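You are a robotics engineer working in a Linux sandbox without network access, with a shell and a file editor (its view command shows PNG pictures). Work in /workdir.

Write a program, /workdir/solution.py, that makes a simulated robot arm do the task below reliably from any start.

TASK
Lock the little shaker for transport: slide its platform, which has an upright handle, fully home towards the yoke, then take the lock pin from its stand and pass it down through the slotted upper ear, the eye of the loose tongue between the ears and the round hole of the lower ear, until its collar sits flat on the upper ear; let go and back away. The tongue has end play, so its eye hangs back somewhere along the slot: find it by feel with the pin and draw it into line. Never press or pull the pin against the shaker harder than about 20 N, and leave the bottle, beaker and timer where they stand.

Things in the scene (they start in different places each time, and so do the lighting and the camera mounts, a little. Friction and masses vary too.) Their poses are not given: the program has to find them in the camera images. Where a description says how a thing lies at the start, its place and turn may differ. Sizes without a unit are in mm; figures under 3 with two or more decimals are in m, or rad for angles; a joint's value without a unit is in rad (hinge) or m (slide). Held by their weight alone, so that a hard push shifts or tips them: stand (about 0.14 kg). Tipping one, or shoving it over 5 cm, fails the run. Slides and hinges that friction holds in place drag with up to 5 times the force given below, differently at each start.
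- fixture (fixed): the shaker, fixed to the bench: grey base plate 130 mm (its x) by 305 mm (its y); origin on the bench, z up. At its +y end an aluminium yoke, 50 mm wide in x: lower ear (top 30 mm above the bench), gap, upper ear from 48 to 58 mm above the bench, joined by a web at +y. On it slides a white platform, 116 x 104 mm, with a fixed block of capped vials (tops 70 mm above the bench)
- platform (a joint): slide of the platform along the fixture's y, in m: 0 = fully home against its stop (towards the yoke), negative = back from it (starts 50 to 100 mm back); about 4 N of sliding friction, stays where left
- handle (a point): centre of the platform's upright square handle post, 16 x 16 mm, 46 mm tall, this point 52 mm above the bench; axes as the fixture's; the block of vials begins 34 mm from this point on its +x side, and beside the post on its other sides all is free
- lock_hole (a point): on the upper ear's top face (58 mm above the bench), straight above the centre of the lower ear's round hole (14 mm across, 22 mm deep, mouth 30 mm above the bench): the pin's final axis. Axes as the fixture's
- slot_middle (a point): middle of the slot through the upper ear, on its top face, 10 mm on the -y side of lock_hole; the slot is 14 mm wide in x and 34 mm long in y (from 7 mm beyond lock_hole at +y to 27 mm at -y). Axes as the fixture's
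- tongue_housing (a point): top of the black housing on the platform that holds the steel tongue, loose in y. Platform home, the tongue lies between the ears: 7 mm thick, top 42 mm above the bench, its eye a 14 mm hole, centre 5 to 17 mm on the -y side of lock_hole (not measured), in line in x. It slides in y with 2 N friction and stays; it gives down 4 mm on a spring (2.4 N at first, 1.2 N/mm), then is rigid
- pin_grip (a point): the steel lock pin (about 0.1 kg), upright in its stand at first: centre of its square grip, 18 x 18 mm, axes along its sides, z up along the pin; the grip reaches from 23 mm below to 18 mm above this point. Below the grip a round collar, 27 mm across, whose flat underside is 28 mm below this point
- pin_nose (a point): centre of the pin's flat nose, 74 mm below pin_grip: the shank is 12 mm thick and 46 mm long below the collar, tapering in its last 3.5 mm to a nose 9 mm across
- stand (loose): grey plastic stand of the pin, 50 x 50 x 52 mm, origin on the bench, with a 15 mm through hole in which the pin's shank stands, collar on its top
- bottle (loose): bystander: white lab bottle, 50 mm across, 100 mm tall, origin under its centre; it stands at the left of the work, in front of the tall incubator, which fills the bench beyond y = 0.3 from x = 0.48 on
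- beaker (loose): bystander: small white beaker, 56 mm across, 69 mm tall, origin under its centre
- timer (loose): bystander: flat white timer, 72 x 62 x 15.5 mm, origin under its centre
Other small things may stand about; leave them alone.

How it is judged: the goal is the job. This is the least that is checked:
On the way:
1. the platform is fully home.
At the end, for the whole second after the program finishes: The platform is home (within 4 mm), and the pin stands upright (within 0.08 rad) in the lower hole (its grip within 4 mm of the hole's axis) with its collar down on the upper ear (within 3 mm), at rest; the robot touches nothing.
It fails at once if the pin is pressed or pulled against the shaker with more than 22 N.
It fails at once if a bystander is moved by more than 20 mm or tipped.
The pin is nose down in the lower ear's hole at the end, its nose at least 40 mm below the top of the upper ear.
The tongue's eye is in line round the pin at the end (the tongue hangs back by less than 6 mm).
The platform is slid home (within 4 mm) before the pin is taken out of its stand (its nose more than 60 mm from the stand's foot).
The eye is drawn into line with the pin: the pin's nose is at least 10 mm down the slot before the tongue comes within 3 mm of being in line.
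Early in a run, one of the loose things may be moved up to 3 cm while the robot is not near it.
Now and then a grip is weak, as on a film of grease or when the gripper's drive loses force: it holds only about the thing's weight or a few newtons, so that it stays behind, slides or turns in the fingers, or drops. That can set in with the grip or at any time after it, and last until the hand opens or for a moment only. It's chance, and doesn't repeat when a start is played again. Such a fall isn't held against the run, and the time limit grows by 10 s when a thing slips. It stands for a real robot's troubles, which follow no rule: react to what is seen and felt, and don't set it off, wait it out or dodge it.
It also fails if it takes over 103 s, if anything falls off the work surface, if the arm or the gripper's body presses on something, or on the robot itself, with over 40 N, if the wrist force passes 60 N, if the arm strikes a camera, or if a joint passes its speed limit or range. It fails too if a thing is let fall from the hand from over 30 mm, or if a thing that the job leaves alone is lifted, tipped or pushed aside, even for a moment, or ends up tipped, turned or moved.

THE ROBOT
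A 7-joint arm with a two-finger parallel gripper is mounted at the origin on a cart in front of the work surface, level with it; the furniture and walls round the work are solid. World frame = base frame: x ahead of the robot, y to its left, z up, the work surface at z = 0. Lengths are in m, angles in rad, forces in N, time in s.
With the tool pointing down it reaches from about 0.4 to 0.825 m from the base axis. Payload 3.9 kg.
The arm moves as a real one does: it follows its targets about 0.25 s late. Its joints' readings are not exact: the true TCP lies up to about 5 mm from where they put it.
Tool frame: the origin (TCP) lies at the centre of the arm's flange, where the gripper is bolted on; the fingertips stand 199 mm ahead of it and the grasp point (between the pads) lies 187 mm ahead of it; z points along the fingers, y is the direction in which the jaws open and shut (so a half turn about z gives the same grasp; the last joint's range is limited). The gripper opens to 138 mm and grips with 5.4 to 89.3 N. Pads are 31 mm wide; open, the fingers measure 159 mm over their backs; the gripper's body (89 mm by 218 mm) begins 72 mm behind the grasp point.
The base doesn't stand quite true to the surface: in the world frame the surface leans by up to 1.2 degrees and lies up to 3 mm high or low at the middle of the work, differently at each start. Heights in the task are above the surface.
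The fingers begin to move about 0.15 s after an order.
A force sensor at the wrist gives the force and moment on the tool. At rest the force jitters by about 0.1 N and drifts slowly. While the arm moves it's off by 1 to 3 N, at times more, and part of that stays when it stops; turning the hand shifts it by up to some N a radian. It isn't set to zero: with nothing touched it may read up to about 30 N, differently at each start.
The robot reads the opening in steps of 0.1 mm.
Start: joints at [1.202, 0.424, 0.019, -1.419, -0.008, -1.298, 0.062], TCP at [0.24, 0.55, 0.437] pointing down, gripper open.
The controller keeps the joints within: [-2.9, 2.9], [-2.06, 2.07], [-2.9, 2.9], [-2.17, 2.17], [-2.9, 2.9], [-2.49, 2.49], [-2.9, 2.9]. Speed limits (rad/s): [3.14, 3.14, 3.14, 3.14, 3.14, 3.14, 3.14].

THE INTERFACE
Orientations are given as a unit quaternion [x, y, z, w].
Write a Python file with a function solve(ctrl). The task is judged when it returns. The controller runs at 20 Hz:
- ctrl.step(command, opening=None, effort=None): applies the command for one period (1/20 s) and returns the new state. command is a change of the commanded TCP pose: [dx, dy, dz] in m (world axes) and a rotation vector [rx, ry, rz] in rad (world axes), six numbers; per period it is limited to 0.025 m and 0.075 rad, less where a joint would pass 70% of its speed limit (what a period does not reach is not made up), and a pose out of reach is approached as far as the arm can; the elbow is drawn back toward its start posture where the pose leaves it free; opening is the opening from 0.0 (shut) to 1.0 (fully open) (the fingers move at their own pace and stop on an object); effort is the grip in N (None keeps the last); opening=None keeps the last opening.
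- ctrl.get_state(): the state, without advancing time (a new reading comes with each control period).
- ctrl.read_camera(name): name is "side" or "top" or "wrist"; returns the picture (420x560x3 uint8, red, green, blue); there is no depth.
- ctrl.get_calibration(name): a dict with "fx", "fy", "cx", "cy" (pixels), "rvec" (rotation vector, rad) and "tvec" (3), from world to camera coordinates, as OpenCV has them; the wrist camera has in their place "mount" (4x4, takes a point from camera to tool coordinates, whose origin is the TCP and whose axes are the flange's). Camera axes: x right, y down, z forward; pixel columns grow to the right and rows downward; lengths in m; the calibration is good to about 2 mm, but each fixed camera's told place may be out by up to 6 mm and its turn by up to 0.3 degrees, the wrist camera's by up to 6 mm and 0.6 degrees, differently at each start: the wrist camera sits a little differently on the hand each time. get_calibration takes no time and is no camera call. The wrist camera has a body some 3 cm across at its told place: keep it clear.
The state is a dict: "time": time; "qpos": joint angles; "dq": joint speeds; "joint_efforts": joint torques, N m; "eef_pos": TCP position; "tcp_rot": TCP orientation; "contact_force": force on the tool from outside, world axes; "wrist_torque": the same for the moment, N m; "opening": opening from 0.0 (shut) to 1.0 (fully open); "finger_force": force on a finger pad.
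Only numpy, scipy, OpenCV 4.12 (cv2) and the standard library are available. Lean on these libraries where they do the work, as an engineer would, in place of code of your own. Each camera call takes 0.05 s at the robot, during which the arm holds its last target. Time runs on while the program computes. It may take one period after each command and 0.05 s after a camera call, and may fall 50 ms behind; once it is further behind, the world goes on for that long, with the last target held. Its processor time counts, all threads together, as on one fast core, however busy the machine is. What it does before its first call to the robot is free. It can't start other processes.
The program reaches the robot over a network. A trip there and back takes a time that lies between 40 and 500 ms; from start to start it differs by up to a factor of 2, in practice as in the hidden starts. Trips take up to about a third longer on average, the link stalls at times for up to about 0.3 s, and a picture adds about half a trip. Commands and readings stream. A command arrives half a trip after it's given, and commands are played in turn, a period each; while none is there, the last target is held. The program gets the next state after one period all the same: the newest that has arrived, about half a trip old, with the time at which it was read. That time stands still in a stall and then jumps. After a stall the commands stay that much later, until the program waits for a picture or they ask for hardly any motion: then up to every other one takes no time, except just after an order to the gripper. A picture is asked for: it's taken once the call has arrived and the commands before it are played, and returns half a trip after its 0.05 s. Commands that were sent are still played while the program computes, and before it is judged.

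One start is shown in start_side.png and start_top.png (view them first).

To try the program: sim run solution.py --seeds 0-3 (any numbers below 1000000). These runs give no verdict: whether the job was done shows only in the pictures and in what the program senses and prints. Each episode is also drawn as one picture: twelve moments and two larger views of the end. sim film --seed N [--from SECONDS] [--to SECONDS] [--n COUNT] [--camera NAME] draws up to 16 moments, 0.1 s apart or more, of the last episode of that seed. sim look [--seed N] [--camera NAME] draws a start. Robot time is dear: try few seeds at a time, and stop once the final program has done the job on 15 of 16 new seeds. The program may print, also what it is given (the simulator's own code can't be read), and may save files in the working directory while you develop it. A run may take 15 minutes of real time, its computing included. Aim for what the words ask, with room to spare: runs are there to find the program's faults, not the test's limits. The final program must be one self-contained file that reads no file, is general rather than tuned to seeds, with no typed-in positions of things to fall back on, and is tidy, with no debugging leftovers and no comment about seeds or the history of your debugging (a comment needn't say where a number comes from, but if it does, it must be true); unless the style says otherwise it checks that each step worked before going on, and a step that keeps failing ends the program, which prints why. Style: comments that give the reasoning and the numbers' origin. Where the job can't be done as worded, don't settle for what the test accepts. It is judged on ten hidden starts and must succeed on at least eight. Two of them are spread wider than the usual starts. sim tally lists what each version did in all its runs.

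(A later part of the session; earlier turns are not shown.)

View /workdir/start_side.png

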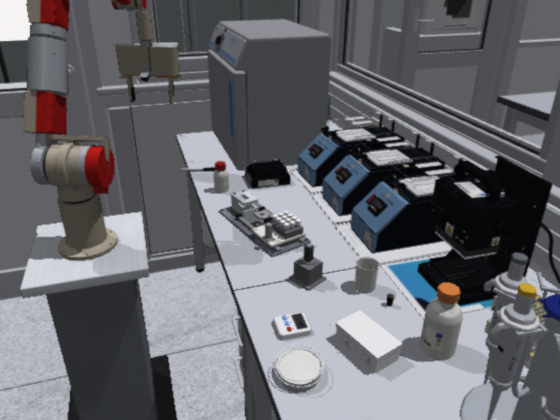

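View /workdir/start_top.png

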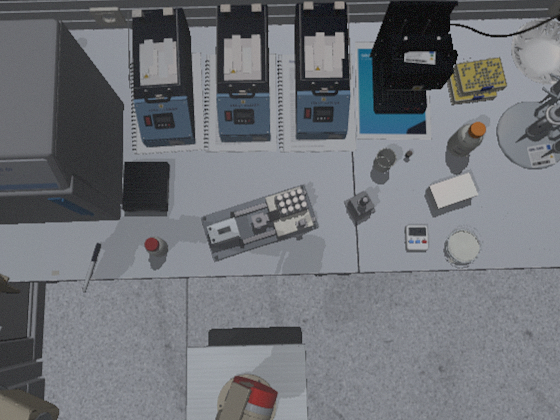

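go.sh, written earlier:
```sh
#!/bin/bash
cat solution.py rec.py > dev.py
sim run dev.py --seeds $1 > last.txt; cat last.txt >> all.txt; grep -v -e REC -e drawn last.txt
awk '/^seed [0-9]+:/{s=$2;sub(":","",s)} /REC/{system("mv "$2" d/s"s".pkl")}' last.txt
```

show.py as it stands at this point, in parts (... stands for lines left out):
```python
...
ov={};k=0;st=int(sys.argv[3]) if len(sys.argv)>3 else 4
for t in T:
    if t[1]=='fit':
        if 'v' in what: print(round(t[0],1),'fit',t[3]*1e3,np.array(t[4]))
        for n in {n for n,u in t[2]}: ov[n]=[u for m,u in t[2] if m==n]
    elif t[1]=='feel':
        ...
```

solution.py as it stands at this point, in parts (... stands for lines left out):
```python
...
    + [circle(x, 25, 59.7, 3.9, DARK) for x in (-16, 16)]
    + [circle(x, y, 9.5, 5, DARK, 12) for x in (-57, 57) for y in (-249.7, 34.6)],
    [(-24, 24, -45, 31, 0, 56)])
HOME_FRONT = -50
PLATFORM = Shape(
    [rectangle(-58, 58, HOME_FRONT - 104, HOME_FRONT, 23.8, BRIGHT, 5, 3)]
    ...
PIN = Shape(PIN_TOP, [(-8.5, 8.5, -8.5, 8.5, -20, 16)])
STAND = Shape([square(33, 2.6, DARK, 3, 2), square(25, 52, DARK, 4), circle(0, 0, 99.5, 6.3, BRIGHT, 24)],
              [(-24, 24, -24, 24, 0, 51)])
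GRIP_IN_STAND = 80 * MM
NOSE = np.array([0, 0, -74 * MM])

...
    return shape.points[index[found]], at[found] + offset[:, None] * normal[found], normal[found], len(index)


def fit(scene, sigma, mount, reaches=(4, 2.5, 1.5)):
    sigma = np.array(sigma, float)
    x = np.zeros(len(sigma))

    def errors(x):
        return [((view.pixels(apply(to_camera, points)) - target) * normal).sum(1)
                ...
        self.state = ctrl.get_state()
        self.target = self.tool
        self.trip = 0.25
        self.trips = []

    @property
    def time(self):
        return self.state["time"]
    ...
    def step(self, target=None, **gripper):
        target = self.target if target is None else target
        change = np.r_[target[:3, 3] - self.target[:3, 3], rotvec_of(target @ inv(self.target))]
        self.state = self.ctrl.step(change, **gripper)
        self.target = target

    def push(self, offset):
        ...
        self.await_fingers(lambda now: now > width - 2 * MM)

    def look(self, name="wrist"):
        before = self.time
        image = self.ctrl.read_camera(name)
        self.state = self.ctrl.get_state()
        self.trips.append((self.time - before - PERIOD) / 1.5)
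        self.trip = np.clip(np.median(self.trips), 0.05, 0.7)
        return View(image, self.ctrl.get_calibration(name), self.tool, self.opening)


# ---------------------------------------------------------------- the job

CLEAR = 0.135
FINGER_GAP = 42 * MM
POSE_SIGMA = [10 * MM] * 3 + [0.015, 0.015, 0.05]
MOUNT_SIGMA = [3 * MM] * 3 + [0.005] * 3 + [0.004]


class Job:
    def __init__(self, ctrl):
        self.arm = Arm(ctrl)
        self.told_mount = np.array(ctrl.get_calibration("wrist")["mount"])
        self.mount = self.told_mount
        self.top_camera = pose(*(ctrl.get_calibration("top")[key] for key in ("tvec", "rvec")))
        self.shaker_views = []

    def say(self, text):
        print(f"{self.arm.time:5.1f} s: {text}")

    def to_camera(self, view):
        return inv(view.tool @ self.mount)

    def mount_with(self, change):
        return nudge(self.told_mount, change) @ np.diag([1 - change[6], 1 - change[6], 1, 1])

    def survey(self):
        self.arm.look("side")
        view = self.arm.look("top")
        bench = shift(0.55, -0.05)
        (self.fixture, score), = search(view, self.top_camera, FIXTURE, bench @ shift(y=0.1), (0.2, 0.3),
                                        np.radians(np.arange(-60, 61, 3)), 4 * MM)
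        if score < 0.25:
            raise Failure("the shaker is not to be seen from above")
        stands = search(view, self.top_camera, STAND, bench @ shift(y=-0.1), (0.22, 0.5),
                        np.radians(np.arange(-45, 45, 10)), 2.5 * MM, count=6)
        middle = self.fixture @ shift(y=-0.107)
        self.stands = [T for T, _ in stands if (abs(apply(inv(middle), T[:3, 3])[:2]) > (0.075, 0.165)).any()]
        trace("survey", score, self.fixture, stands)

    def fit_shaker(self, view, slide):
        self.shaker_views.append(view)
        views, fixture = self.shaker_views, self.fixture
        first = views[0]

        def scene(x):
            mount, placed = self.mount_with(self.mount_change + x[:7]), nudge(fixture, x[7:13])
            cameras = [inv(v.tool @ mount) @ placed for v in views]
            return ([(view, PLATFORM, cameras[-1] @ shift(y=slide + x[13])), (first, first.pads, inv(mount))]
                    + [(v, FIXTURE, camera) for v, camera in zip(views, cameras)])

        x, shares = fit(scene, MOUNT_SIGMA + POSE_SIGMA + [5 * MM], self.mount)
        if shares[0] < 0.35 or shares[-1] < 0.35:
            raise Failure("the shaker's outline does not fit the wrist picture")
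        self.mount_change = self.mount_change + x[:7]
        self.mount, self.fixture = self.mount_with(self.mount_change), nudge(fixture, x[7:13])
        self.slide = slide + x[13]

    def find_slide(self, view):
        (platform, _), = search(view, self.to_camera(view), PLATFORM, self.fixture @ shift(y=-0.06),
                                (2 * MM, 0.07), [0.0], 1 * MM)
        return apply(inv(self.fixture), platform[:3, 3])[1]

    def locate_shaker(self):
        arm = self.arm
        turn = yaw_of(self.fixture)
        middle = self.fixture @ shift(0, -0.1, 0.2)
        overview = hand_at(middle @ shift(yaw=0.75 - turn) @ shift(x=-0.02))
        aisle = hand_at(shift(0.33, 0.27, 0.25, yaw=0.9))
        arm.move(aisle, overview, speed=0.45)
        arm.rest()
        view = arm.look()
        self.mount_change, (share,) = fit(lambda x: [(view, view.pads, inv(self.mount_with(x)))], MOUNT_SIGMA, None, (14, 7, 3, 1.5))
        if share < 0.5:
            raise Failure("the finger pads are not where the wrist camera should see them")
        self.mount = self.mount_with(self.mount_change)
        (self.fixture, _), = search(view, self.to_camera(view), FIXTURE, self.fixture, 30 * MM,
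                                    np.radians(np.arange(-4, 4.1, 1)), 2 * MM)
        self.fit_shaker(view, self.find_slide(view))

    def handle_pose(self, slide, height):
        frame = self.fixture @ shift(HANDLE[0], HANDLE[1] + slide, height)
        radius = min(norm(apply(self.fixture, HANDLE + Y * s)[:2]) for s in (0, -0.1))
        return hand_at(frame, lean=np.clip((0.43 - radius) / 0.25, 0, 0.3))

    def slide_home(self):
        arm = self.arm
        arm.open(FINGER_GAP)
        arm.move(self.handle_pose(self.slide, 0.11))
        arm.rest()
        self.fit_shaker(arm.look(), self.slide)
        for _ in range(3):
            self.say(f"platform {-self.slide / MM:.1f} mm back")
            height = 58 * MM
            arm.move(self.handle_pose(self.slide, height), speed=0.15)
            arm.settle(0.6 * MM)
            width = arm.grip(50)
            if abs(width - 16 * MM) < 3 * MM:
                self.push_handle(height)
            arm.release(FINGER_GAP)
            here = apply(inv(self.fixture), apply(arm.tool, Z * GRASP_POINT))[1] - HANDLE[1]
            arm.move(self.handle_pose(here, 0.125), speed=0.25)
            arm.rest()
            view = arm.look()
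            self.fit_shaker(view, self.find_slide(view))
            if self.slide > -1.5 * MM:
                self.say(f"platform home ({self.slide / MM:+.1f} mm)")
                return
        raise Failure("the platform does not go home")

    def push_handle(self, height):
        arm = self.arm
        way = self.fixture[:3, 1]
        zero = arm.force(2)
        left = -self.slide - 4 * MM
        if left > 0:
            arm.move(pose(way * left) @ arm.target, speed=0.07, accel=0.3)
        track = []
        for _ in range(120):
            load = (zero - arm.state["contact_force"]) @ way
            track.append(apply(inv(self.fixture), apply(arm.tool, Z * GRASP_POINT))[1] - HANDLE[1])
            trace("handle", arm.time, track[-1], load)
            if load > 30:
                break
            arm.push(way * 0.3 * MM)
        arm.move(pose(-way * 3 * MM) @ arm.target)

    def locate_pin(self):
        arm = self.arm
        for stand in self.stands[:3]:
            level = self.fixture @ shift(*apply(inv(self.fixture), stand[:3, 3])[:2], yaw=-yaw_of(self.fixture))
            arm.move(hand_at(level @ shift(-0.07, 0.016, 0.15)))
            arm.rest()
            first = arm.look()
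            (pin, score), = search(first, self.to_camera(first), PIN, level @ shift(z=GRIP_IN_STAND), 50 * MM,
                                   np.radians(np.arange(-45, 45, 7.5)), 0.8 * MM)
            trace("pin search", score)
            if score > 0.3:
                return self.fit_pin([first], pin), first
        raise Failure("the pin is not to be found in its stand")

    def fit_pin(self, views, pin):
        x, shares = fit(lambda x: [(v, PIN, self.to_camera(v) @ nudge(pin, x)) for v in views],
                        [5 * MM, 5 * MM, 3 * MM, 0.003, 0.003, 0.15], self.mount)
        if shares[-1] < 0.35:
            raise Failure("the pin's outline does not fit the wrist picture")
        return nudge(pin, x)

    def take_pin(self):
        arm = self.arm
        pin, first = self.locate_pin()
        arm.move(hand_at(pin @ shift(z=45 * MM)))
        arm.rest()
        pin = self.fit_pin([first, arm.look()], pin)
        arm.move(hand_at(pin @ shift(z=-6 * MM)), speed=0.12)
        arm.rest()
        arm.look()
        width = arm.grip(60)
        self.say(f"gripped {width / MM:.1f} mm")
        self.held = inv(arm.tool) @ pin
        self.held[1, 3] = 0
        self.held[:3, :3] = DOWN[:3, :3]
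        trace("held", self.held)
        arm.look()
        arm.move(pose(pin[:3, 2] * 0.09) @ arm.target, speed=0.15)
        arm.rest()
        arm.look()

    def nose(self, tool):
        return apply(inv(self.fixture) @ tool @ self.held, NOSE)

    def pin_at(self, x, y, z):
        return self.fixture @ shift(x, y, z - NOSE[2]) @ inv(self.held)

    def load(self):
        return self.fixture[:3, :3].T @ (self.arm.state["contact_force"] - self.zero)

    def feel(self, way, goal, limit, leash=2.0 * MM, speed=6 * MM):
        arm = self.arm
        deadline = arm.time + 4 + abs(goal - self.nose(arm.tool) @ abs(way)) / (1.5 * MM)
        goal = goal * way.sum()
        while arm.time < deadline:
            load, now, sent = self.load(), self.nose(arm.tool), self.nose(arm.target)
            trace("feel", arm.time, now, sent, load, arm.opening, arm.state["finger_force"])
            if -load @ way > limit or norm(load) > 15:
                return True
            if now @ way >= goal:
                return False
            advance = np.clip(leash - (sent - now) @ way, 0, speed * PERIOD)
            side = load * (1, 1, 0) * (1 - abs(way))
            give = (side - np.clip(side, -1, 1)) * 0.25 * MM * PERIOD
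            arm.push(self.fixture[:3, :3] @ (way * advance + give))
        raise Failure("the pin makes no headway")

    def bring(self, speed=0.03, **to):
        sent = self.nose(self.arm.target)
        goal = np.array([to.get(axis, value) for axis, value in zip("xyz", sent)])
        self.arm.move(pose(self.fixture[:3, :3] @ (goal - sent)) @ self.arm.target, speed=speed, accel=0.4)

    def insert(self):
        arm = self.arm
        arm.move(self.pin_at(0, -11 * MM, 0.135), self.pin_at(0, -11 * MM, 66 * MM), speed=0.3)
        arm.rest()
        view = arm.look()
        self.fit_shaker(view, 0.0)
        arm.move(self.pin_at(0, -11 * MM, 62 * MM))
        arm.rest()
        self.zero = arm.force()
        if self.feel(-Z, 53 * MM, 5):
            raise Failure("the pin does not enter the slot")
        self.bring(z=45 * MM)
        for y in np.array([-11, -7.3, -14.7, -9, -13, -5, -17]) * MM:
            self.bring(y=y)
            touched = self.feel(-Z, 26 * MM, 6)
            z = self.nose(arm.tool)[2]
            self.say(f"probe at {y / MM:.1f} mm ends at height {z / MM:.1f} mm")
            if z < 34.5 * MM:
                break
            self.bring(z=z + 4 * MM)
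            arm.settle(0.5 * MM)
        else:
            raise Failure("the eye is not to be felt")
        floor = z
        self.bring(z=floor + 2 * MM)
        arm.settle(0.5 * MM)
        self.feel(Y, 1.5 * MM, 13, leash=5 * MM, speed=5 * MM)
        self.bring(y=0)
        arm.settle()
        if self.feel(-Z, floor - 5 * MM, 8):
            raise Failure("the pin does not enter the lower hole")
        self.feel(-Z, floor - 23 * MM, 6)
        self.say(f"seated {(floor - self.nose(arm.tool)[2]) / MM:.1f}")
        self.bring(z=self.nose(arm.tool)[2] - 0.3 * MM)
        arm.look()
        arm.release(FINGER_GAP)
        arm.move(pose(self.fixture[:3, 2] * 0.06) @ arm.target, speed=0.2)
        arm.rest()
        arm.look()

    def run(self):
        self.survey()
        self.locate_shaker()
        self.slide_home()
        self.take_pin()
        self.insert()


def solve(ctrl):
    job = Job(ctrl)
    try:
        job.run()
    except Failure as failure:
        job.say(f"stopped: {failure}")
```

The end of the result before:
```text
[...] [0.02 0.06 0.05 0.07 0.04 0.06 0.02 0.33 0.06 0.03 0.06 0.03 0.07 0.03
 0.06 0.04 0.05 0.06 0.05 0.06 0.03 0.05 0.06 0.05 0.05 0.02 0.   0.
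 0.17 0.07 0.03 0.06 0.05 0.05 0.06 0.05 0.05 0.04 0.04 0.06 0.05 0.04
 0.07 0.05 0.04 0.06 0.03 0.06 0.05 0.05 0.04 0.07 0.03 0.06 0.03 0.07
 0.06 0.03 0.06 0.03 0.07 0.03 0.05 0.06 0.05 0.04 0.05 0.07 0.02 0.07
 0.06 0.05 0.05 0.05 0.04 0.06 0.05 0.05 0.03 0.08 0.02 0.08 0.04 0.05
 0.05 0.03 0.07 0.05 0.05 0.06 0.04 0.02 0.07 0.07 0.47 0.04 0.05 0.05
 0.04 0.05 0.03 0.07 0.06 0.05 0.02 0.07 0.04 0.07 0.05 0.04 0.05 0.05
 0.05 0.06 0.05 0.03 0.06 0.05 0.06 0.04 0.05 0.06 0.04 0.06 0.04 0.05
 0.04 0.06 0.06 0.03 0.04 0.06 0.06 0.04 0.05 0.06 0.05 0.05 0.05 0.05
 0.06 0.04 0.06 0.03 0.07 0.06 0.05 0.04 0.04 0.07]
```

```bash
cd /workdir; cat > t2.py <<'E'
import solution as S, pickle, cv2, numpy as np, time
from solution import *
log,sh=pickle.load(open('d/probe0.pkl','rb'));cal=sh[0][3];cs=sh[1][3]
C=pose(cal['tvec'],cal['rvec']);CS=pose(cs['tvec'],cs['rvec'])
for s in range(1,25):
    v=View(cv2.imread(f'd/top_{s}.png'),cal)
    bench=shift(.55,-.05)
    f=search(v,C,FIXTURE,bench@shift(y=.1),(.2,.3),np.radians(np.arange(-60,61,3)),4*MM,2);t1=time.process_time()
    mid=f[0][0]@shift(y=-.107);o=[]
    for ST in (Shape([square(33,2.6,DARK,3,2),square(25,52,DARK,4),circle(0,0,99.5,6.3,BRIGHT,24)],[(-24,24,-24,24,0,51)]),):
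        st=search(v,C,ST,shift(.52,-.3),(.19,.4),np.radians(np.arange(-45,45,7.5)),2*MM,8)
        st=[x for x in st if (abs(apply(inv(mid),x[0][:3,3])[:2])>(.075,.165)).any()][:4]
        def plain(T):
            def g(P): u=v.pixels(apply(C@T,P));return map_coordinates(v.grey,u.T[::-1],order=1)
            a=g(square(20,52,1,3).copy()[:,:3]);b=g(square(45,0,1,5)[:,:3])
            return np.percentile(a,75)/np.percentile(b,75)
        o+=[np.round([x[1] for x in st],2),np.round([plain(x[0]) for x in st],2),st[0][0][:2,3].round(2)]
    print(s,*o)
E
OMP_NUM_THREADS=1 python3 t2.py
```

```text
1 [0.58 0.38 0.35 0.34] [0.64 1.13 0.61 1.  ] [ 0.52 -0.32]
2 [0.47 0.36 0.34 0.33] [0.62 1.   0.98 1.11] [ 0.63 -0.26]
3 [0.54 0.33 0.32] [0.71 0.67 0.62] [ 0.54 -0.36]
4 [0.53 0.4  0.37 0.35] [0.62 0.51 1.   0.59] [ 0.51 -0.32]
5 [0.59 0.39 0.38] [0.65 0.51 1.  ] [ 0.53 -0.44]
6 [0.54 0.33 0.33 0.32] [0.73 0.6  0.99 0.68] [ 0.55 -0.29]
7 [0.58 0.38 0.33 0.33] [0.6  0.62 0.6  0.99] [ 0.51 -0.34]
8 [0.54 0.36 0.36 0.33] [0.69 0.55 1.   1.  ] [ 0.56 -0.31]
9 [0.54 0.43 0.37 0.36] [0.59 0.74 0.63 0.99] [ 0.6  -0.34]
10 [0.48 0.35 0.33] [0.66 0.7  1.  ] [ 0.53 -0.41]
11 [0.56 0.34] [0.58 0.68] [ 0.56 -0.31]
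12 [0.56 0.39 0.38 0.37] [0.61 0.6  0.58 1.04] [ 0.4  -0.43]
13 [0.49 0.34 0.33 0.33] [0.69 1.1  1.01 0.98] [ 0.5 -0.3]
14 [0.55 0.38 0.32 0.31] [0.64 0.67 1.   0.67] [ 0.51 -0.32]
15 [0.49 0.39 0.36 0.34] [0.74 0.56 0.9  0.99] [ 0.61 -0.37]
16 [0.48 0.41 0.37 0.35] [0.65 0.59 0.82 1.01] [ 0.43 -0.46]
17 [0.52 0.34 0.34 0.33] [0.67 1.11 0.73 1.  ] [ 0.51 -0.39]
18 [0.6  0.33] [0.67 1.  ] [ 0.53 -0.23]
19 [0.6  0.38 0.36 0.32] [0.61 1.12 0.6  0.61] [ 0.51 -0.39]
20 [0.56 0.37 0.32] [0.67 1.11 1.  ] [ 0.43 -0.37]
21 [0.53 0.42 0.4 ] [0.66 0.54 0.48] [ 0.5  -0.27]
22 [0.59 0.35 0.33] [0.62 0.6  0.99] [ 0.49 -0.29]
23 [0.56] [0.64] [ 0.61 -0.17]
24 [0.55 0.42 0.39 0.35] [0.73 0.58 0.65 1.  ] [ 0.55 -0.37]
```

```bash
cd /workdir; python3 - <<'E'
s=open('solution.py').read()
s=s.replace("HOME_FRONT = -50","HOME_FRONT = -47.6")
s=s.replace("GRIP_IN_STAND = 80","""HELD_EDGES = [circle(0, 0, 19.5, 6.3, BRIGHT, 24), line((-8.9, -6, 16.5), (-8.9, 6, 16.5), -X, 2),
              line((8.9, -6, -20.5), (8.9, 6, -20.5), X, 1)]
HELD_PIN = Shape(HELD_EDGES)
HELD_PIN_AND_NOSE = Shape(HELD_EDGES + [circle(0, 0, -70.5, 6, DARK, 40)[np.arange(-6, 7)]])
GRIP_IN_STAND = 80""")
s=s.replace('''def fit(scene, sigma, mount, reaches=(4, 2.5, 1.5)):
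    sigma = np.array(sigma, float)
    x = np.zeros(len(sigma))
''','''def best_pose(view, world_to_camera, shape, poses):
    to_camera = world_to_camera @ np.array(poses)

    def brightness(points):
        at = view.pixels(points @ to_camera[:, :3, :3].transpose(0, 2, 1) + to_camera[:, None, :3, 3])
        return np.log(map_coordinates(view.grey, (at[..., 1], at[..., 0]), order=1, mode="nearest") + 10)

    across = shape.bright * 1.2 * MM
    scores = np.tanh((brightness(shape.points + across) - brightness(shape.points - across)) / 0.2).mean(1)
    return poses[scores.argmax()], scores.max()


def fit(scene, sigma, mount, reaches=(4, 2.5, 1.5), start=0.0):
    sigma = np.array(sigma, float)
    x = start / sigma
''')
i=s.index("# ---------------------------------------------------------------- the job")
s=s[:i]+'''# ---------------------------------------------------------------- the job

FINGER_GAP = 42 * MM
GRIP_DEPTH = 8 * MM
GRIP_FORCE = 60
POSE_SIGMA = [10 * MM] * 3 + [0.015, 0.015, 0.05]
MOUNT_SIGMA = [3 * MM] * 3 + [0.005] * 3 + [0.004]
VIEW_SIGMA = [0.4 * MM] * 3 + [0.001] * 3
STIFFNESS = np.array([2.5, 2.0, 9.0]) / MM
FORCE_BUDGET = 16


class Dropped(Exception):
    """The pin is no longer in the hand."""


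class Job:
    def __init__(self, ctrl):
        self.arm = Arm(ctrl)
        self.told_mount = np.array(ctrl.get_calibration("wrist")["mount"])
        self.mount = self.told_mount
        self.top_camera = pose(*(ctrl.get_calibration("top")[key] for key in ("tvec", "rvec")))
        self.shaker_views = []
        self.probes = list(np.array([-11, -7.3, -14.7, -9, -13, -5, -17]) * MM)

    def say(self, text):
        print(f"{self.arm.time:5.1f} s: {text}")

    def to_camera(self, view):
        return inv(view.tool @ self.mount)

    def mount_with(self, change):
        return nudge(self.told_mount, change) @ np.diag([1 - change[6], 1 - change[6], 1, 1])

    def on_fixture(self, point):
        return apply(inv(self.fixture), point)

    def survey(self):
        view = self.arm.look("top")
        (self.fixture, score), = search(view, self.top_camera, FIXTURE, shift(0.55, 0.05), (0.2, 0.3),
                                        np.radians(np.arange(-60, 61, 3)), 4 * MM)
        if score < 0.45:
            raise Failure("the shaker is not to be seen from above")
        stands = search(view, self.top_camera, STAND, shift(0.52, -0.25), (0.19, 0.37),
                        np.radians(np.arange(-45, 45, 7.5)), 2 * MM, count=8)
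        self.stands = [T for T, _ in stands
                       if (abs(self.on_fixture(T[:3, 3])[:2] - (0, -0.107)) > (0.075, 0.165)).any()]
        trace("survey", score, self.fixture, stands)

    def fit_shaker(self, view, slide):
        self.shaker_views.append(view)
        views, first = self.shaker_views, self.shaker_views[0]

        def unpack(x):
            mount, fixture = self.mount_with(x[:7]), nudge(self.first_guess, x[7:13])
            return mount, [inv(nudge(v.tool, error) @ mount) @ fixture for v, error in zip(views, x[14:].reshape(-1, 6))]

        def scene(x):
            mount, cameras = unpack(x)
            return ([(view, PLATFORM, cameras[-1] @ shift(y=slide + x[13])), (first, first.pads, inv(mount))]
                    + [(v, FIXTURE, camera) for v, camera in zip(views, cameras)])

        start = np.r_[self.estimate, np.zeros(6)]
        start[13] = 0
        self.estimate, shares = fit(scene, MOUNT_SIGMA + POSE_SIGMA + [5 * MM] + VIEW_SIGMA * len(views),
                                    self.mount, start=start)
        if shares[0] < 0.35 or shares[-1] < 0.35:
            raise Failure("the shaker's outline does not fit the wrist picture")
        self.mount, cameras = unpack(self.estimate)
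        self.fixture = view.tool @ self.mount @ cameras[-1]
        self.slide = slide + self.estimate[13]

    def find_slide(self, view):
        (platform, _), = search(view, self.to_camera(view), PLATFORM, self.fixture @ shift(y=-0.06),
                                (2 * MM, 0.07), [0.0], 1 * MM)
        return self.on_fixture(platform[:3, 3])[1]

    def locate_shaker(self):
        arm = self.arm
        middle = self.fixture @ shift(0, -0.09, 0.2)
        overview = hand_at(middle @ shift(yaw=0.75 - yaw_of(middle)) @ shift(x=-0.03))
        aisle = hand_at(shift(0.33, 0.27, 0.25, yaw=0.9))
        arm.move(aisle, overview, speed=0.45)
        arm.rest()
        view = arm.look()
        change, (share,) = fit(lambda x: [(view, view.pads, inv(self.mount_with(x)))], MOUNT_SIGMA, None, (14, 7, 3, 1.5))
        if share < 0.5:
            raise Failure("the finger pads are not where the wrist camera should see them")
        self.mount = self.mount_with(change)
        (self.fixture, _), = search(view, self.to_camera(view), FIXTURE, self.fixture, 30 * MM,
                                    np.radians(np.arange(-4, 4.1, 1)), 2 * MM)
        self.first_guess, self.estimate = self.fixture, np.r_[change, np.zeros(7)]
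        self.fit_shaker(view, self.find_slide(view))

    def handle_pose(self, slide, height):
        frame = self.fixture @ shift(HANDLE[0], HANDLE[1] + slide, height)
        radius = min(norm(apply(self.fixture, HANDLE + Y * s)[:2]) for s in (0, -0.1))
        return hand_at(frame, lean=np.clip((0.43 - radius) / 0.25, 0, 0.3))

    def hand_slide(self):
        return self.on_fixture(apply(self.arm.tool, Z * GRASP_POINT))[1] - HANDLE[1]

    def slide_home(self):
        arm = self.arm
        arm.open(FINGER_GAP)
        arm.move(self.handle_pose(self.slide, 0.11))
        arm.rest()
        self.fit_shaker(arm.look(), self.slide)
        for _ in range(3):
            self.say(f"platform {-self.slide / MM:.1f} mm back")
            arm.move(self.handle_pose(self.slide, 58 * MM), speed=0.15)
            arm.settle(0.8 * MM)
            if abs(arm.grip(GRIP_FORCE) - 16 * MM) < 3 * MM:
                self.push_handle()
            arm.release(FINGER_GAP)
            arm.move(self.handle_pose(self.hand_slide(), 0.125), speed=0.25)
            arm.rest()
            view = arm.look()
            self.fit_shaker(view, self.find_slide(view))
            if self.slide > -1.5 * MM:
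                self.say(f"platform home ({self.slide / MM:+.1f} mm)")
                return
        raise Failure("the platform does not go home")

    def push_handle(self):
        arm = self.arm
        way = self.fixture[:3, 1]
        zero = arm.force(2)
        begin, speed, history = arm.time, 0.0, []
        while arm.time < begin + 12:
            load, now = (zero - arm.state["contact_force"]) @ way, self.hand_slide()
            history.append((now, load))
            trace("handle", arm.time, now, load)
            then, load_then = history[max(0, len(history) - 8)]
            if load > 32 or (now > -3 * MM and now - then < 0.5 * MM and load > load_then + 2):
                break
            speed = min(speed + 0.2 * PERIOD, np.clip(-now / (arm.trip + 0.6), 0.012, 0.06))
            arm.push(way * speed * PERIOD * arm.fresh)
        arm.move(pose(way * (way @ apply(arm.tool, Z * GRASP_POINT) - way @ apply(arm.target, Z * GRASP_POINT))) @ arm.target)

    def locate_pin(self):
        arm = self.arm
        for stand in self.stands[:3]:
            level = self.fixture @ shift(*self.on_fixture(stand[:3, 3])[:2], yaw=-yaw_of(self.fixture))
            arm.move(hand_at(level @ shift(-0.06, 0.016, 0.15)))
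            arm.rest()
            first = arm.look()
            (pin, score), = search(first, self.to_camera(first), PIN, level @ shift(z=GRIP_IN_STAND), 50 * MM,
                                   np.radians(np.arange(-45, 45, 7.5)), 0.8 * MM)
            trace("pin search", score)
            if score > 0.45:
                self.stands = [pin]
                return self.fit_pin([first], pin), first
        raise Failure("the pin is not to be found in its stand")

    def fit_pin(self, views, pin):
        x, shares = fit(lambda x: [(v, PIN, self.to_camera(v) @ nudge(pin, x)) for v in views],
                        [5 * MM, 5 * MM, 3 * MM, 0.003, 0.003, 0.15], self.mount)
        if shares[-1] < 0.35:
            raise Failure("the pin's outline does not fit the wrist picture")
        return nudge(pin, x)

    def take_pin(self):
        arm = self.arm
        pin, first = self.locate_pin()
        arm.move(hand_at(pin @ shift(z=45 * MM)))
        arm.rest()
        pin = self.fit_pin([first, arm.look()], pin)
        arm.move(hand_at(pin @ shift(z=-GRIP_DEPTH)), speed=0.12)
        arm.settle(0.5 * MM)
        self.grip_pin(pin)
        arm.move(pose(pin[:3, 2] * 0.025) @ arm.target, speed=0.1)
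        self.check_grip(arm.look())
        arm.move(pose(pin[:3, 2] * 0.08) @ arm.target, speed=0.2)

    def grip_pin(self, pin):
        width = self.arm.grip(GRIP_FORCE)
        x, _, z = (inv(self.arm.tool) @ pin)[:3, 3]
        self.held = shift(x, 0, z) @ DOWN
        self.say(f"gripped {width / MM:.1f} mm, at {x / MM:.1f} {z / MM:.1f}")
        self.check_grip(self.arm.look())

    def check_grip(self, view, shape=HELD_PIN):
        """Measure the pin in the hand; True if it has slipped."""
        if self.arm.opening < 12 * MM:
            raise Dropped
        held, to_camera = self.held, inv(self.mount)
        guess, score = best_pose(view, to_camera, shape, [held])
        if score < 0.6:
            guess, score = best_pose(view, to_camera, shape, [
                nudge(held, (x * MM, 0, z * MM, 0, tilt, 0))
                for x in range(-4, 5) for z in range(-34, 7, 2) for tilt in np.arange(-0.24, 0.25, 0.04)])
        x, (share,) = fit(lambda x: [(view, shape, to_camera @ nudge(guess, (*x[:3], 0, x[3], 0)))],
                          [1 * MM, 0.5 * MM, 1.5 * MM, 0.015], None, (3, 1.5))
        if share < 0.4:
            raise Dropped
        self.held = nudge(guess, (*x[:3], 0, x[3], 0))
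        moved = inv(held) @ self.held
        trace("held", score, self.held[:3, 3] * 1e3, rotvec_of(self.held @ DOWN)[1] * 1e3, apply(self.held, NOSE) * 1e3)
        return norm(moved[:3, 3]) > 2 * MM or norm(rotvec_of(moved)) > 0.035

    def nose(self, tool):
        return self.on_fixture(apply(tool @ self.held, NOSE))

    def pin_at(self, x, y, z):
        return self.fixture @ shift(x, y, z - NOSE[2]) @ inv(self.held)

    def feel(self, way, aim, limit):
        arm = self.arm
        across = 1 - abs(way)
        delay = arm.trip + 0.2
        deadline = arm.time + 5 + abs((aim - self.nose(arm.tool)) @ way) / (1 * MM)
        while arm.time < deadline:
            load = self.fixture[:3, :3].T @ (arm.state["contact_force"] - self.zero)
            now = self.nose(arm.tool)
            trace("feel", arm.time, now, self.nose(arm.target), load, arm.opening, arm.state["finger_force"])
            if arm.opening < 12 * MM:
                raise Dropped
            if -load @ way > limit or norm(load) > FORCE_BUDGET - 1:
                return True
            if (aim - now) @ way <= 0:
                return False
            error = (aim - now) * across
            speed = (FORCE_BUDGET - norm(load)) / (STIFFNESS @ abs(way)) / delay
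            if norm(load) < 1.5:
                speed *= np.clip(2 - norm(error) / MM, 0.2, 1)
            steer = (error + (load - np.clip(load, -1, 1)) * across / STIFFNESS) * 0.45 / delay
            arm.push(self.fixture[:3, :3] @ (way * min(speed, 0.012) + steer) * PERIOD * arm.fresh)
        raise Failure("the pin makes no headway")

    def bring(self, **to):
        sent = self.nose(self.arm.target)
        goal = np.array([to.get(axis, value) for axis, value in zip("xyz", sent)])
        self.arm.move(pose(self.fixture[:3, :3] @ (goal - sent)) @ self.arm.target, speed=0.06, accel=1.5)

    def insert(self):
        arm = self.arm
        arm.move(self.pin_at(4 * MM, -36 * MM, 0.115), self.pin_at(4 * MM, -36 * MM, 96 * MM), speed=0.3)
        arm.rest()
        view = arm.look()
        self.check_grip(view, HELD_PIN_AND_NOSE)
        self.fit_shaker(view, 0.0)
        y = self.probes.pop(0)
        arm.move(self.pin_at(0, y, 64 * MM), speed=0.15)
        arm.settle(0.5 * MM)
        self.zero = arm.force()
        for _ in range(12):
            self.feel(-Z, np.array([0, y, 6 * MM]), 5)
            stop = self.nose(arm.tool)
            self.bring(z=stop[2] + 1.5 * MM)
            self.check_grip(arm.look())
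            self.say(f"nose stopped at {np.round(stop / MM, 1)}")
            if stop[2] > 49 * MM:
                raise Failure("the pin does not enter the slot")
            if stop[2] > 34.5 * MM:
                if not self.probes:
                    raise Failure("the eye is not to be felt")
                y = self.probes.pop(0)
                self.bring(z=stop[2] + 5 * MM)
                self.bring(y=self.nose(arm.target)[1] + y - stop[1])
                arm.settle(1 * MM)
            elif stop[2] > 21 * MM:
                self.feel(Y, np.array([0, 0.5 * MM, stop[2] + 2 * MM]), 13)
                y = 0.0
                self.bring(y=y)
                arm.settle(1 * MM)
            else:
                break
        self.bring(z=stop[2])
        arm.release(FINGER_GAP)
        arm.move(pose(self.fixture[:3, 2] * 0.06) @ arm.target, speed=0.2)
        arm.rest()
        view = arm.look()
        pin = self.fit_pin([view], self.fixture @ shift(z=86 * MM))
        self.say(f"pin at {np.round(self.on_fixture(pin[:3, 3]) / MM, 1)}")

    def run(self):
        self.survey()
        self.locate_shaker()
        self.slide_home()
        self.take_pin()
        self.insert()


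def solve(ctrl):
    job = Job(ctrl)
    try:
        job.run()
    except (Failure, Dropped) as failure:
        job.say(f"stopped: {failure!r}")
'''
s=s.replace('''        self.state = self.ctrl.step(change, **gripper)
''','''        before = self.time
        self.state = self.ctrl.step(change, **gripper)
        self.fresh = self.time > before
''').replace("        self.trips = []\n","        self.trips = []\n        self.fresh = True\n")
open('solution.py','w').write(s)
E
sed -i "s/t\[3\]\*1e3,np.array(t\[4\])/t[3][:14]*1e3,t[3][14:][-6:]*1e3,np.array(t[4])/" show.py
./go.sh 1; python3 show.py 1 vfh 5
```

View /workdir/z.png

```text
seed 1: ran (60.2 s, 1.35 s of it while the program computed)
  peaks (forces smoothed over 0.04 s; joint_speed as a share of its limit): {'wrist_N': 35.24, 'joint_speed': 0.26}
  printed:
      8.1 s: platform 52.1 mm back
     15.3 s: platform home (-0.1 mm)
     23.2 s: gripped 17.7 mm, at 0.4 179.0
     41.3 s: nose stopped at [  0.1 -10.3  25.2]
     45.1 s: nose stopped at [ 1.9 -8.5 30.1]
     46.1 s: nose stopped at [-1.7 -8.2 30.1]
     47.1 s: nose stopped at [ 0.1 -8.2 30.5]
     48.1 s: nose stopped at [ 0.3 -8.1 30.1]
     49.1 s: nose stopped at [ 0.2 -8.1 29.8]
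     50.1 s: nose stopped at [ 0.2 -8.1 29.7]
     51.1 s: nose stopped at [ 0.2 -8.1 29.7]
     52.2 s: nose stopped at [ 0.2 -8.1 29.6]
     53.2 s: nose stopped at [ 0.2 -8.1 29.6]
     54.2 s: nose stopped at [ 0.2 -8.1 29.5]
     55.2 s: nose stopped at [ 0.2 -8.1 29.5]
     58.8 s: stopped: Failure("the pin's outline does not fit the wrist picture")
1 run
5.2 fit [ 4.3  -1.37 -1.76  1.27 -3.09  5.76 -0.31] [] [1.]
5.2 fit [ 4.31 -1.19 -2.2   2.32 -3.2   5.74  2.27 -0.97 -1.26  1.55  5.64 17.77  9.52  1.35] [ 0.   -0.    0.   -0.06  0.06  0.  ] [0.94 1.   0.86]
7.8 fit [ 3.7  -1.08 -2.21  3.   -0.14  5.25  1.37 -0.08 -2.23  2.94  7.25 15.74  9.64  0.6 ] [-0.22 -0.27  0.26  0.11 -0.23 -0.36] [0.92 1.   0.87 0.86]
[ 10.3  -51.96   0.09]
[ 10.55 -51.94   1.74]
[ 10.8  -51.36  13.85]
[ 11.05 -37.25  13.21]
[ 11.29 -22.84  13.15]
[11.55 -9.41 13.36]
[11.81 -0.6  12.98]
[12.05  0.3  17.74]
15.1 fit [ 3.63 -1.02 -2.37  3.4   0.21  5.17  2.17 -0.07 -2.32  2.78  7.99 15.39  9.8  -0.07] [ 0.02 -0.22 -0.23 -0.31  0.22 -0.13] [0.93 1.   0.87 0.86 0.81]
(18.6167, 'pin search', 0.6538451313972473)
18.6 fit [-0.23 -0.27  0.09 -0.96 -0.2  54.4 ] [] [0.78]
20.9 fit [ 0.04  0.06  0.69 -0.3  -0.06  0.87] [] [0.8  0.76]
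23.2 fit [ 0.5   0.02  0.66 -7.03] [] [0.98]
(23.2167, 'held', np.float32(0.82854825), array([  0.93,  -0.02, 178.32]), np.float64(7.026720697988962), array([  1.45,  -0.02, 252.32]))
23.9 fit [  0.19  -0.1    0.46 -17.01] [] [0.95]
(23.9333, 'held', np.float32(0.8824078), array([  1.12,   0.08, 177.86]), np.float64(24.040462985012457), array([  2.9 ,   0.08, 251.84]))
28.3 fit [-0.5   0.14  0.7   2.75] [] [1.]
(28.325, 'held', np.float32(0.91264063), array([  0.68,  -0.06, 179.16]), np.float64(-18.710563412648465), array([ -0.71,  -0.06, 253.14]))
28.3 fit [ 3.41 -1.17 -2.56  2.59  1.28  5.    3.29 -0.21 -2.33  2.27  5.77 14.76 10.16 -0.11] [-0.03  0.17 -0.15 -0.38 -0.15 -0.13] [0.85 1.   0.87 0.85 0.81 0.85]
30.47 [  2.03 -11.65  65.54] [-2.17  0.69 -1.59] [0.22 0.08 0.01] 18.0 17.3
30.73 [  1.7  -11.49  65.63] [-2.44  0.72 -1.93] [ 0.12  0.21 -0.03] 18.0 17.3
30.97 [  1.62 -11.39  65.72] [-2.89  0.76 -2.39] [ 0.29  0.05 -0.06] 18.0 17.3
31.22 [  1.71 -11.35  65.82] [-3.5   0.84 -2.88] [0.13 0.11 0.09] 18.0 17.3
31.47 [  1.89 -11.36  65.92] [-4.25  0.96 -3.25] [ 0.01 -0.06  0.05] 18.0 17.3
31.71 [  2.06 -11.38  66.01] [-5.05  1.1  -3.59] [-0.13 -0.03 -0.08] 18.0 17.3
31.98 [  0.01 -10.99  64.34] [-3.39  0.77 -2.74] [-0.13  0.17  0.09] 18.0 17.3
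32.23 [ -0.65 -10.87  63.64] [-2.64  0.64 -3.29] [-0.37 -0.23  0.05] 18.0 17.3
32.47 [ -0.83 -10.83  62.56] [-2.22  0.55 -3.46] [-0.21 -0.02  0.41] 18.0 17.3
32.73 [ -0.69 -10.87  61.3 ] [-2.1   0.54 -3.44] [-0.36 -0.23  0.54] 18.0 17.3
32.96 [ -0.47 -10.9   60.15] [-2.13  0.53 -3.5 ] [-0.26 -0.13  0.44] 18.0 17.3
33.23 [ -0.23 -10.96  58.84] [-2.25  0.57 -3.41] [-0.44 -0.33  0.65] 18.0 17.3
33.48 [ -0.07 -10.99  57.58] [-2.36  0.59 -3.36] [-0.5  -0.19  0.16] 18.0 17.3
33.73 [  0.01 -11.    56.41] [-2.43  0.6  -3.42] [-0.3  -0.19  0.16] 18.0 17.3
33.96 [  0.05 -11.02  55.27] [-2.48  0.62 -3.51] [-0.26 -0.43  0.02] 18.0 17.3
34.23 [  0.06 -11.01  53.95] [-2.51  0.61 -3.42] [-0.34 -0.3   0.18] 18.0 17.3
34.48 [  0.05 -11.01  52.76] [-2.51  0.61 -3.45] [-0.21 -0.39  0.39] 18.0 17.3
34.73 [  0.01 -11.    51.53] [-2.49  0.61 -3.44] [-0.3  -0.48  0.27] 18.0 17.3
34.96 [  0.02 -11.    50.41] [-2.5   0.61 -3.54] [-0.14 -0.57  0.38] 18.0 17.3
35.19 [  0.   -11.    49.27] [-2.49  0.61 -3.62] [-0.16 -0.23  0.37] 18.0 17.3
35.48 [  0.   -11.    47.85] [-2.49  0.61 -3.43] [-0.23 -0.32  0.62] 18.0 17.3
35.71 [ -0.   -11.    46.74] [-2.48  0.61 -3.54] [-0.24 -0.43  0.53] 18.0 17.3
35.98 [ -0.01 -11.    45.42] [-2.47  0.61 -3.46] [-0.27 -0.09  0.63] 18.0 17.3
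36.23 [ -0.01 -11.    44.2 ] [-2.47  0.61 -3.46] [-0.35 -0.11  0.24] 18.0 17.3
36.48 [ -0.   -11.    42.98] [-2.47  0.61 -3.46] [-0.35 -0.32  0.33] 18.0 17.3
36.72 [ -0.01 -11.01  41.79] [-2.47  0.61 -3.51] [-0.13 -0.45  0.21] 18.0 17.3
36.98 [  0.06 -10.61  40.53] [-2.53  0.19 -3.47] [-0.41 -0.3   0.68] 18.0 17.3
37.23 [  0.07 -10.27  39.23] [-2.57 -0.32 -3.38] [-0.45  0.24  0.71] 18.0 17.3
37.48 [  0.12 -10.31  38.15] [-2.65 -0.48 -3.45] [0.06 1.64 1.64] 18.0 17.3
37.72 [  0.   -10.6   36.81] [-2.54 -0.22 -3.22] [0.23 2.26 0.37] 18.0 17.3
37.98 [ -0.   -10.75  35.7 ] [-2.54  0.06 -3.18] [0.04 3.28 0.71] 18.0 17.3
38.23 [ -0.03 -10.9   34.59] [-2.51  0.52 -3.07] [0.51 3.37 0.63] 18.0 17.3
38.48 [ -0.07 -11.08  33.58] [-2.45  1.07 -3.05] [0.43 3.33 0.92] 18.0 17.3
38.73 [ -0.08 -10.98  32.6 ] [-2.42  1.36 -3.07] [0.33 3.32 1.1 ] 18.0 17.3
38.92 [ -0.1  -10.82  31.87] [-2.37  1.52 -3.34] [0.13 3.07 0.84] 18.0 17.3
39.22 [ -0.08 -10.58  30.77] [-2.39  1.31 -2.45] [0.06 2.66 0.96] 18.0 17.3
39.48 [ -0.05 -10.46  30.33] [-2.4   1.25 -3.08] [0.05 2.   0.63] 18.0 17.3
39.72 [  0.06 -10.33  29.78] [-2.5   1.03 -3.67] [-0.04  1.34  1.  ] 18.0 17.3
39.98 [  0.36 -10.32  29.05] [-2.88  0.9  -3.78] [-0.33  1.01  2.72] 18.0 17.3
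40.23 [  0.16 -10.28  27.77] [-2.76  0.64 -3.53] [-0.05  1.09  2.88] 18.0 17.3
40.48 [ -0.01 -10.26  26.57] [-2.62  0.38 -3.37] [-0.2   0.76  2.86] 18.0 17.3
40.73 [ -0.1  -10.26  25.54] [-2.52  0.15 -3.37] [-0.07  0.49  2.81] 18.0 17.3
41.0 fit [-1.02 -0.17 -0.35 -8.  ] [] [1.]
(41.025, 'held', np.float32(0.95238715), array([  1.75,   0.12, 173.48]), np.float64(-50.71406845103094), array([ -2.  ,   0.12, 247.39]))
41.45 [ -1.61 -10.48  30.62] [-2.36  0.42  1.62] [-0.36  1.27 10.94] 18.0 17.4
41.69 [ -2.6  -10.45  30.63] [-0.85  1.94  1.  ] [-0.06  1.32 10.07] 18.0 17.3
41.95 [ -2.66 -10.39  30.63] [0.05 3.94 0.21] [-0.05  0.34 10.  ] 18.0 17.3
42.2 [ -2.57 -10.26  30.63] [ 0.79  5.97 -0.58] [-0.18 -0.72  9.79] 18.0 17.3
42.45 [ -2.49 -10.27  30.63] [ 1.53  8.16 -1.37] [-0.26 -0.4   9.96] 18.0 17.3
42.71 [ -1.75 -10.09  30.65] [ 1.5  10.18 -2.18] [-0.52 -1.27  9.25] 18.0 17.2
42.93 [-1.06 -9.76 30.69] [ 1.28 12.47 -3.08] [-0.96 -1.55  7.69] 18.0 17.3
43.2 [ 0.2  -8.56 30.58] [ 0.18 13.63 -3.79] [-0.99 -1.86 11.18] 18.0 17.4
43.45 [ 0.41 -8.3  30.53] [-0.18 14.83 -4.44] [-1.72 -1.73 11.93] 18.0 17.4
43.68 [ 0.8  -8.32 30.53] [-0.84 16.08 -5.11] [-1.86 -2.13 12.37] 18.0 17.3
44.58 [ 1.88 -8.5  30.12] [-2.23  8.5  -5.22] [-2.43  0.44 27.89] 18.0 17.7
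44.8 fit [-1.22  0.1  -0.3   8.01] [] [1.]
(44.7917, 'held', np.float32(0.92057645), array([  0.51,   0.01, 173.72]), np.float64(-58.720211370014276), array([ -3.83,   0.01, 247.6 ]))
45.8 fit [ -0.38   0.01   0.49 -29.57] [] [1.]
(45.8083, 'held', np.float32(0.9241626), array([  0.17,  -0.  , 173.21]), np.float64(-29.147354375593203), array([ -1.99,  -0.  , 247.18]))
46.8 fit [-0.23  0.05 -0.44 -5.59] [] [1.]
(46.8417, 'held', np.float32(0.8507764), array([ -0.08,  -0.06, 173.64]), np.float64(-23.55817864719978), array([ -1.82,  -0.06, 247.62]))
47.13 [ 0.26 -8.12 30.09] [-0.43  8.18  1.5 ] [-0.53 -1.39 18.74] 18.0 17.3
47.8 fit [-0.14  0.01 -0.27 -1.48] [] [1.]
(47.8333, 'held', np.float32(0.8485071), array([ -0.22,  -0.07, 173.91]), np.float64(-22.077009614627656), array([ -1.86,  -0.07, 247.89]))
48.8 fit [-0.05  0.02 -0.1  -0.33] [] [1.]
(48.8083, 'held', np.float32(0.8494233), array([ -0.27,  -0.09, 174.01]), np.float64(-21.74778543469595), array([ -1.88,  -0.09, 247.99]))
49.68 [ 0.22 -8.08 29.72] [-0.45  8.08  1.5 ] [-0.39 -1.52 18.79] 18.0 17.3
49.8 fit [-0.03  0.01 -0.06 -0.54] [] [1.]
(49.8167, 'held', np.float32(0.85028774), array([ -0.31,  -0.11, 174.07]), np.float64(-21.206615654185615), array([ -1.88,  -0.11, 248.05]))
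50.9 fit [-0.03  0.   -0.06 -0.28] [] [1.]
(50.85, 'held', np.float32(0.84978133), array([ -0.34,  -0.11, 174.12]), np.float64(-20.928566086993232), array([ -1.89,  -0.11, 248.11]))
51.9 fit [-0.02  0.01 -0.04 -0.02] [] [1.]
(51.9, 'held', np.float32(0.850291), array([ -0.36,  -0.12, 174.17]), np.float64(-20.90758098839404), array([ -1.91,  -0.12, 248.15]))
52.18 [ 0.2  -8.06 29.57] [-0.44  8.08  1.5 ] [-0.38 -1.6  18.99] 18.0 17.3
52.9 fit [-0.04  0.   -0.05 -0.38] [] [1.]
(52.8833, 'held', np.float32(0.8506414), array([ -0.4 ,  -0.12, 174.22]), np.float64(-20.529610418479262), array([ -1.91,  -0.12, 248.2 ]))
53.9 fit [-0.01 -0.02 -0.02  0.01] [] [1.]
(53.9167, 'held', np.float32(0.85040164), array([ -0.4 ,  -0.1 , 174.24]), np.float64(-20.54419643066511), array([ -1.92,  -0.1 , 248.22]))
54.81 [ 0.19 -8.08 29.5 ] [-0.44  8.08  1.49] [-0.47 -1.5  18.92] 18.0 17.3
55.0 fit [0.05 0.02 0.09 0.65] [] [1.]
(54.9667, 'held', np.float32(0.8505004), array([ -0.35,  -0.13, 174.15]), np.float64(-21.192764014179993), array([ -1.92,  -0.13, 248.13]))
58.5 fit [   2.24    1.95   -0.53   -0.66    0.06 -157.36] [] [0.21]
```

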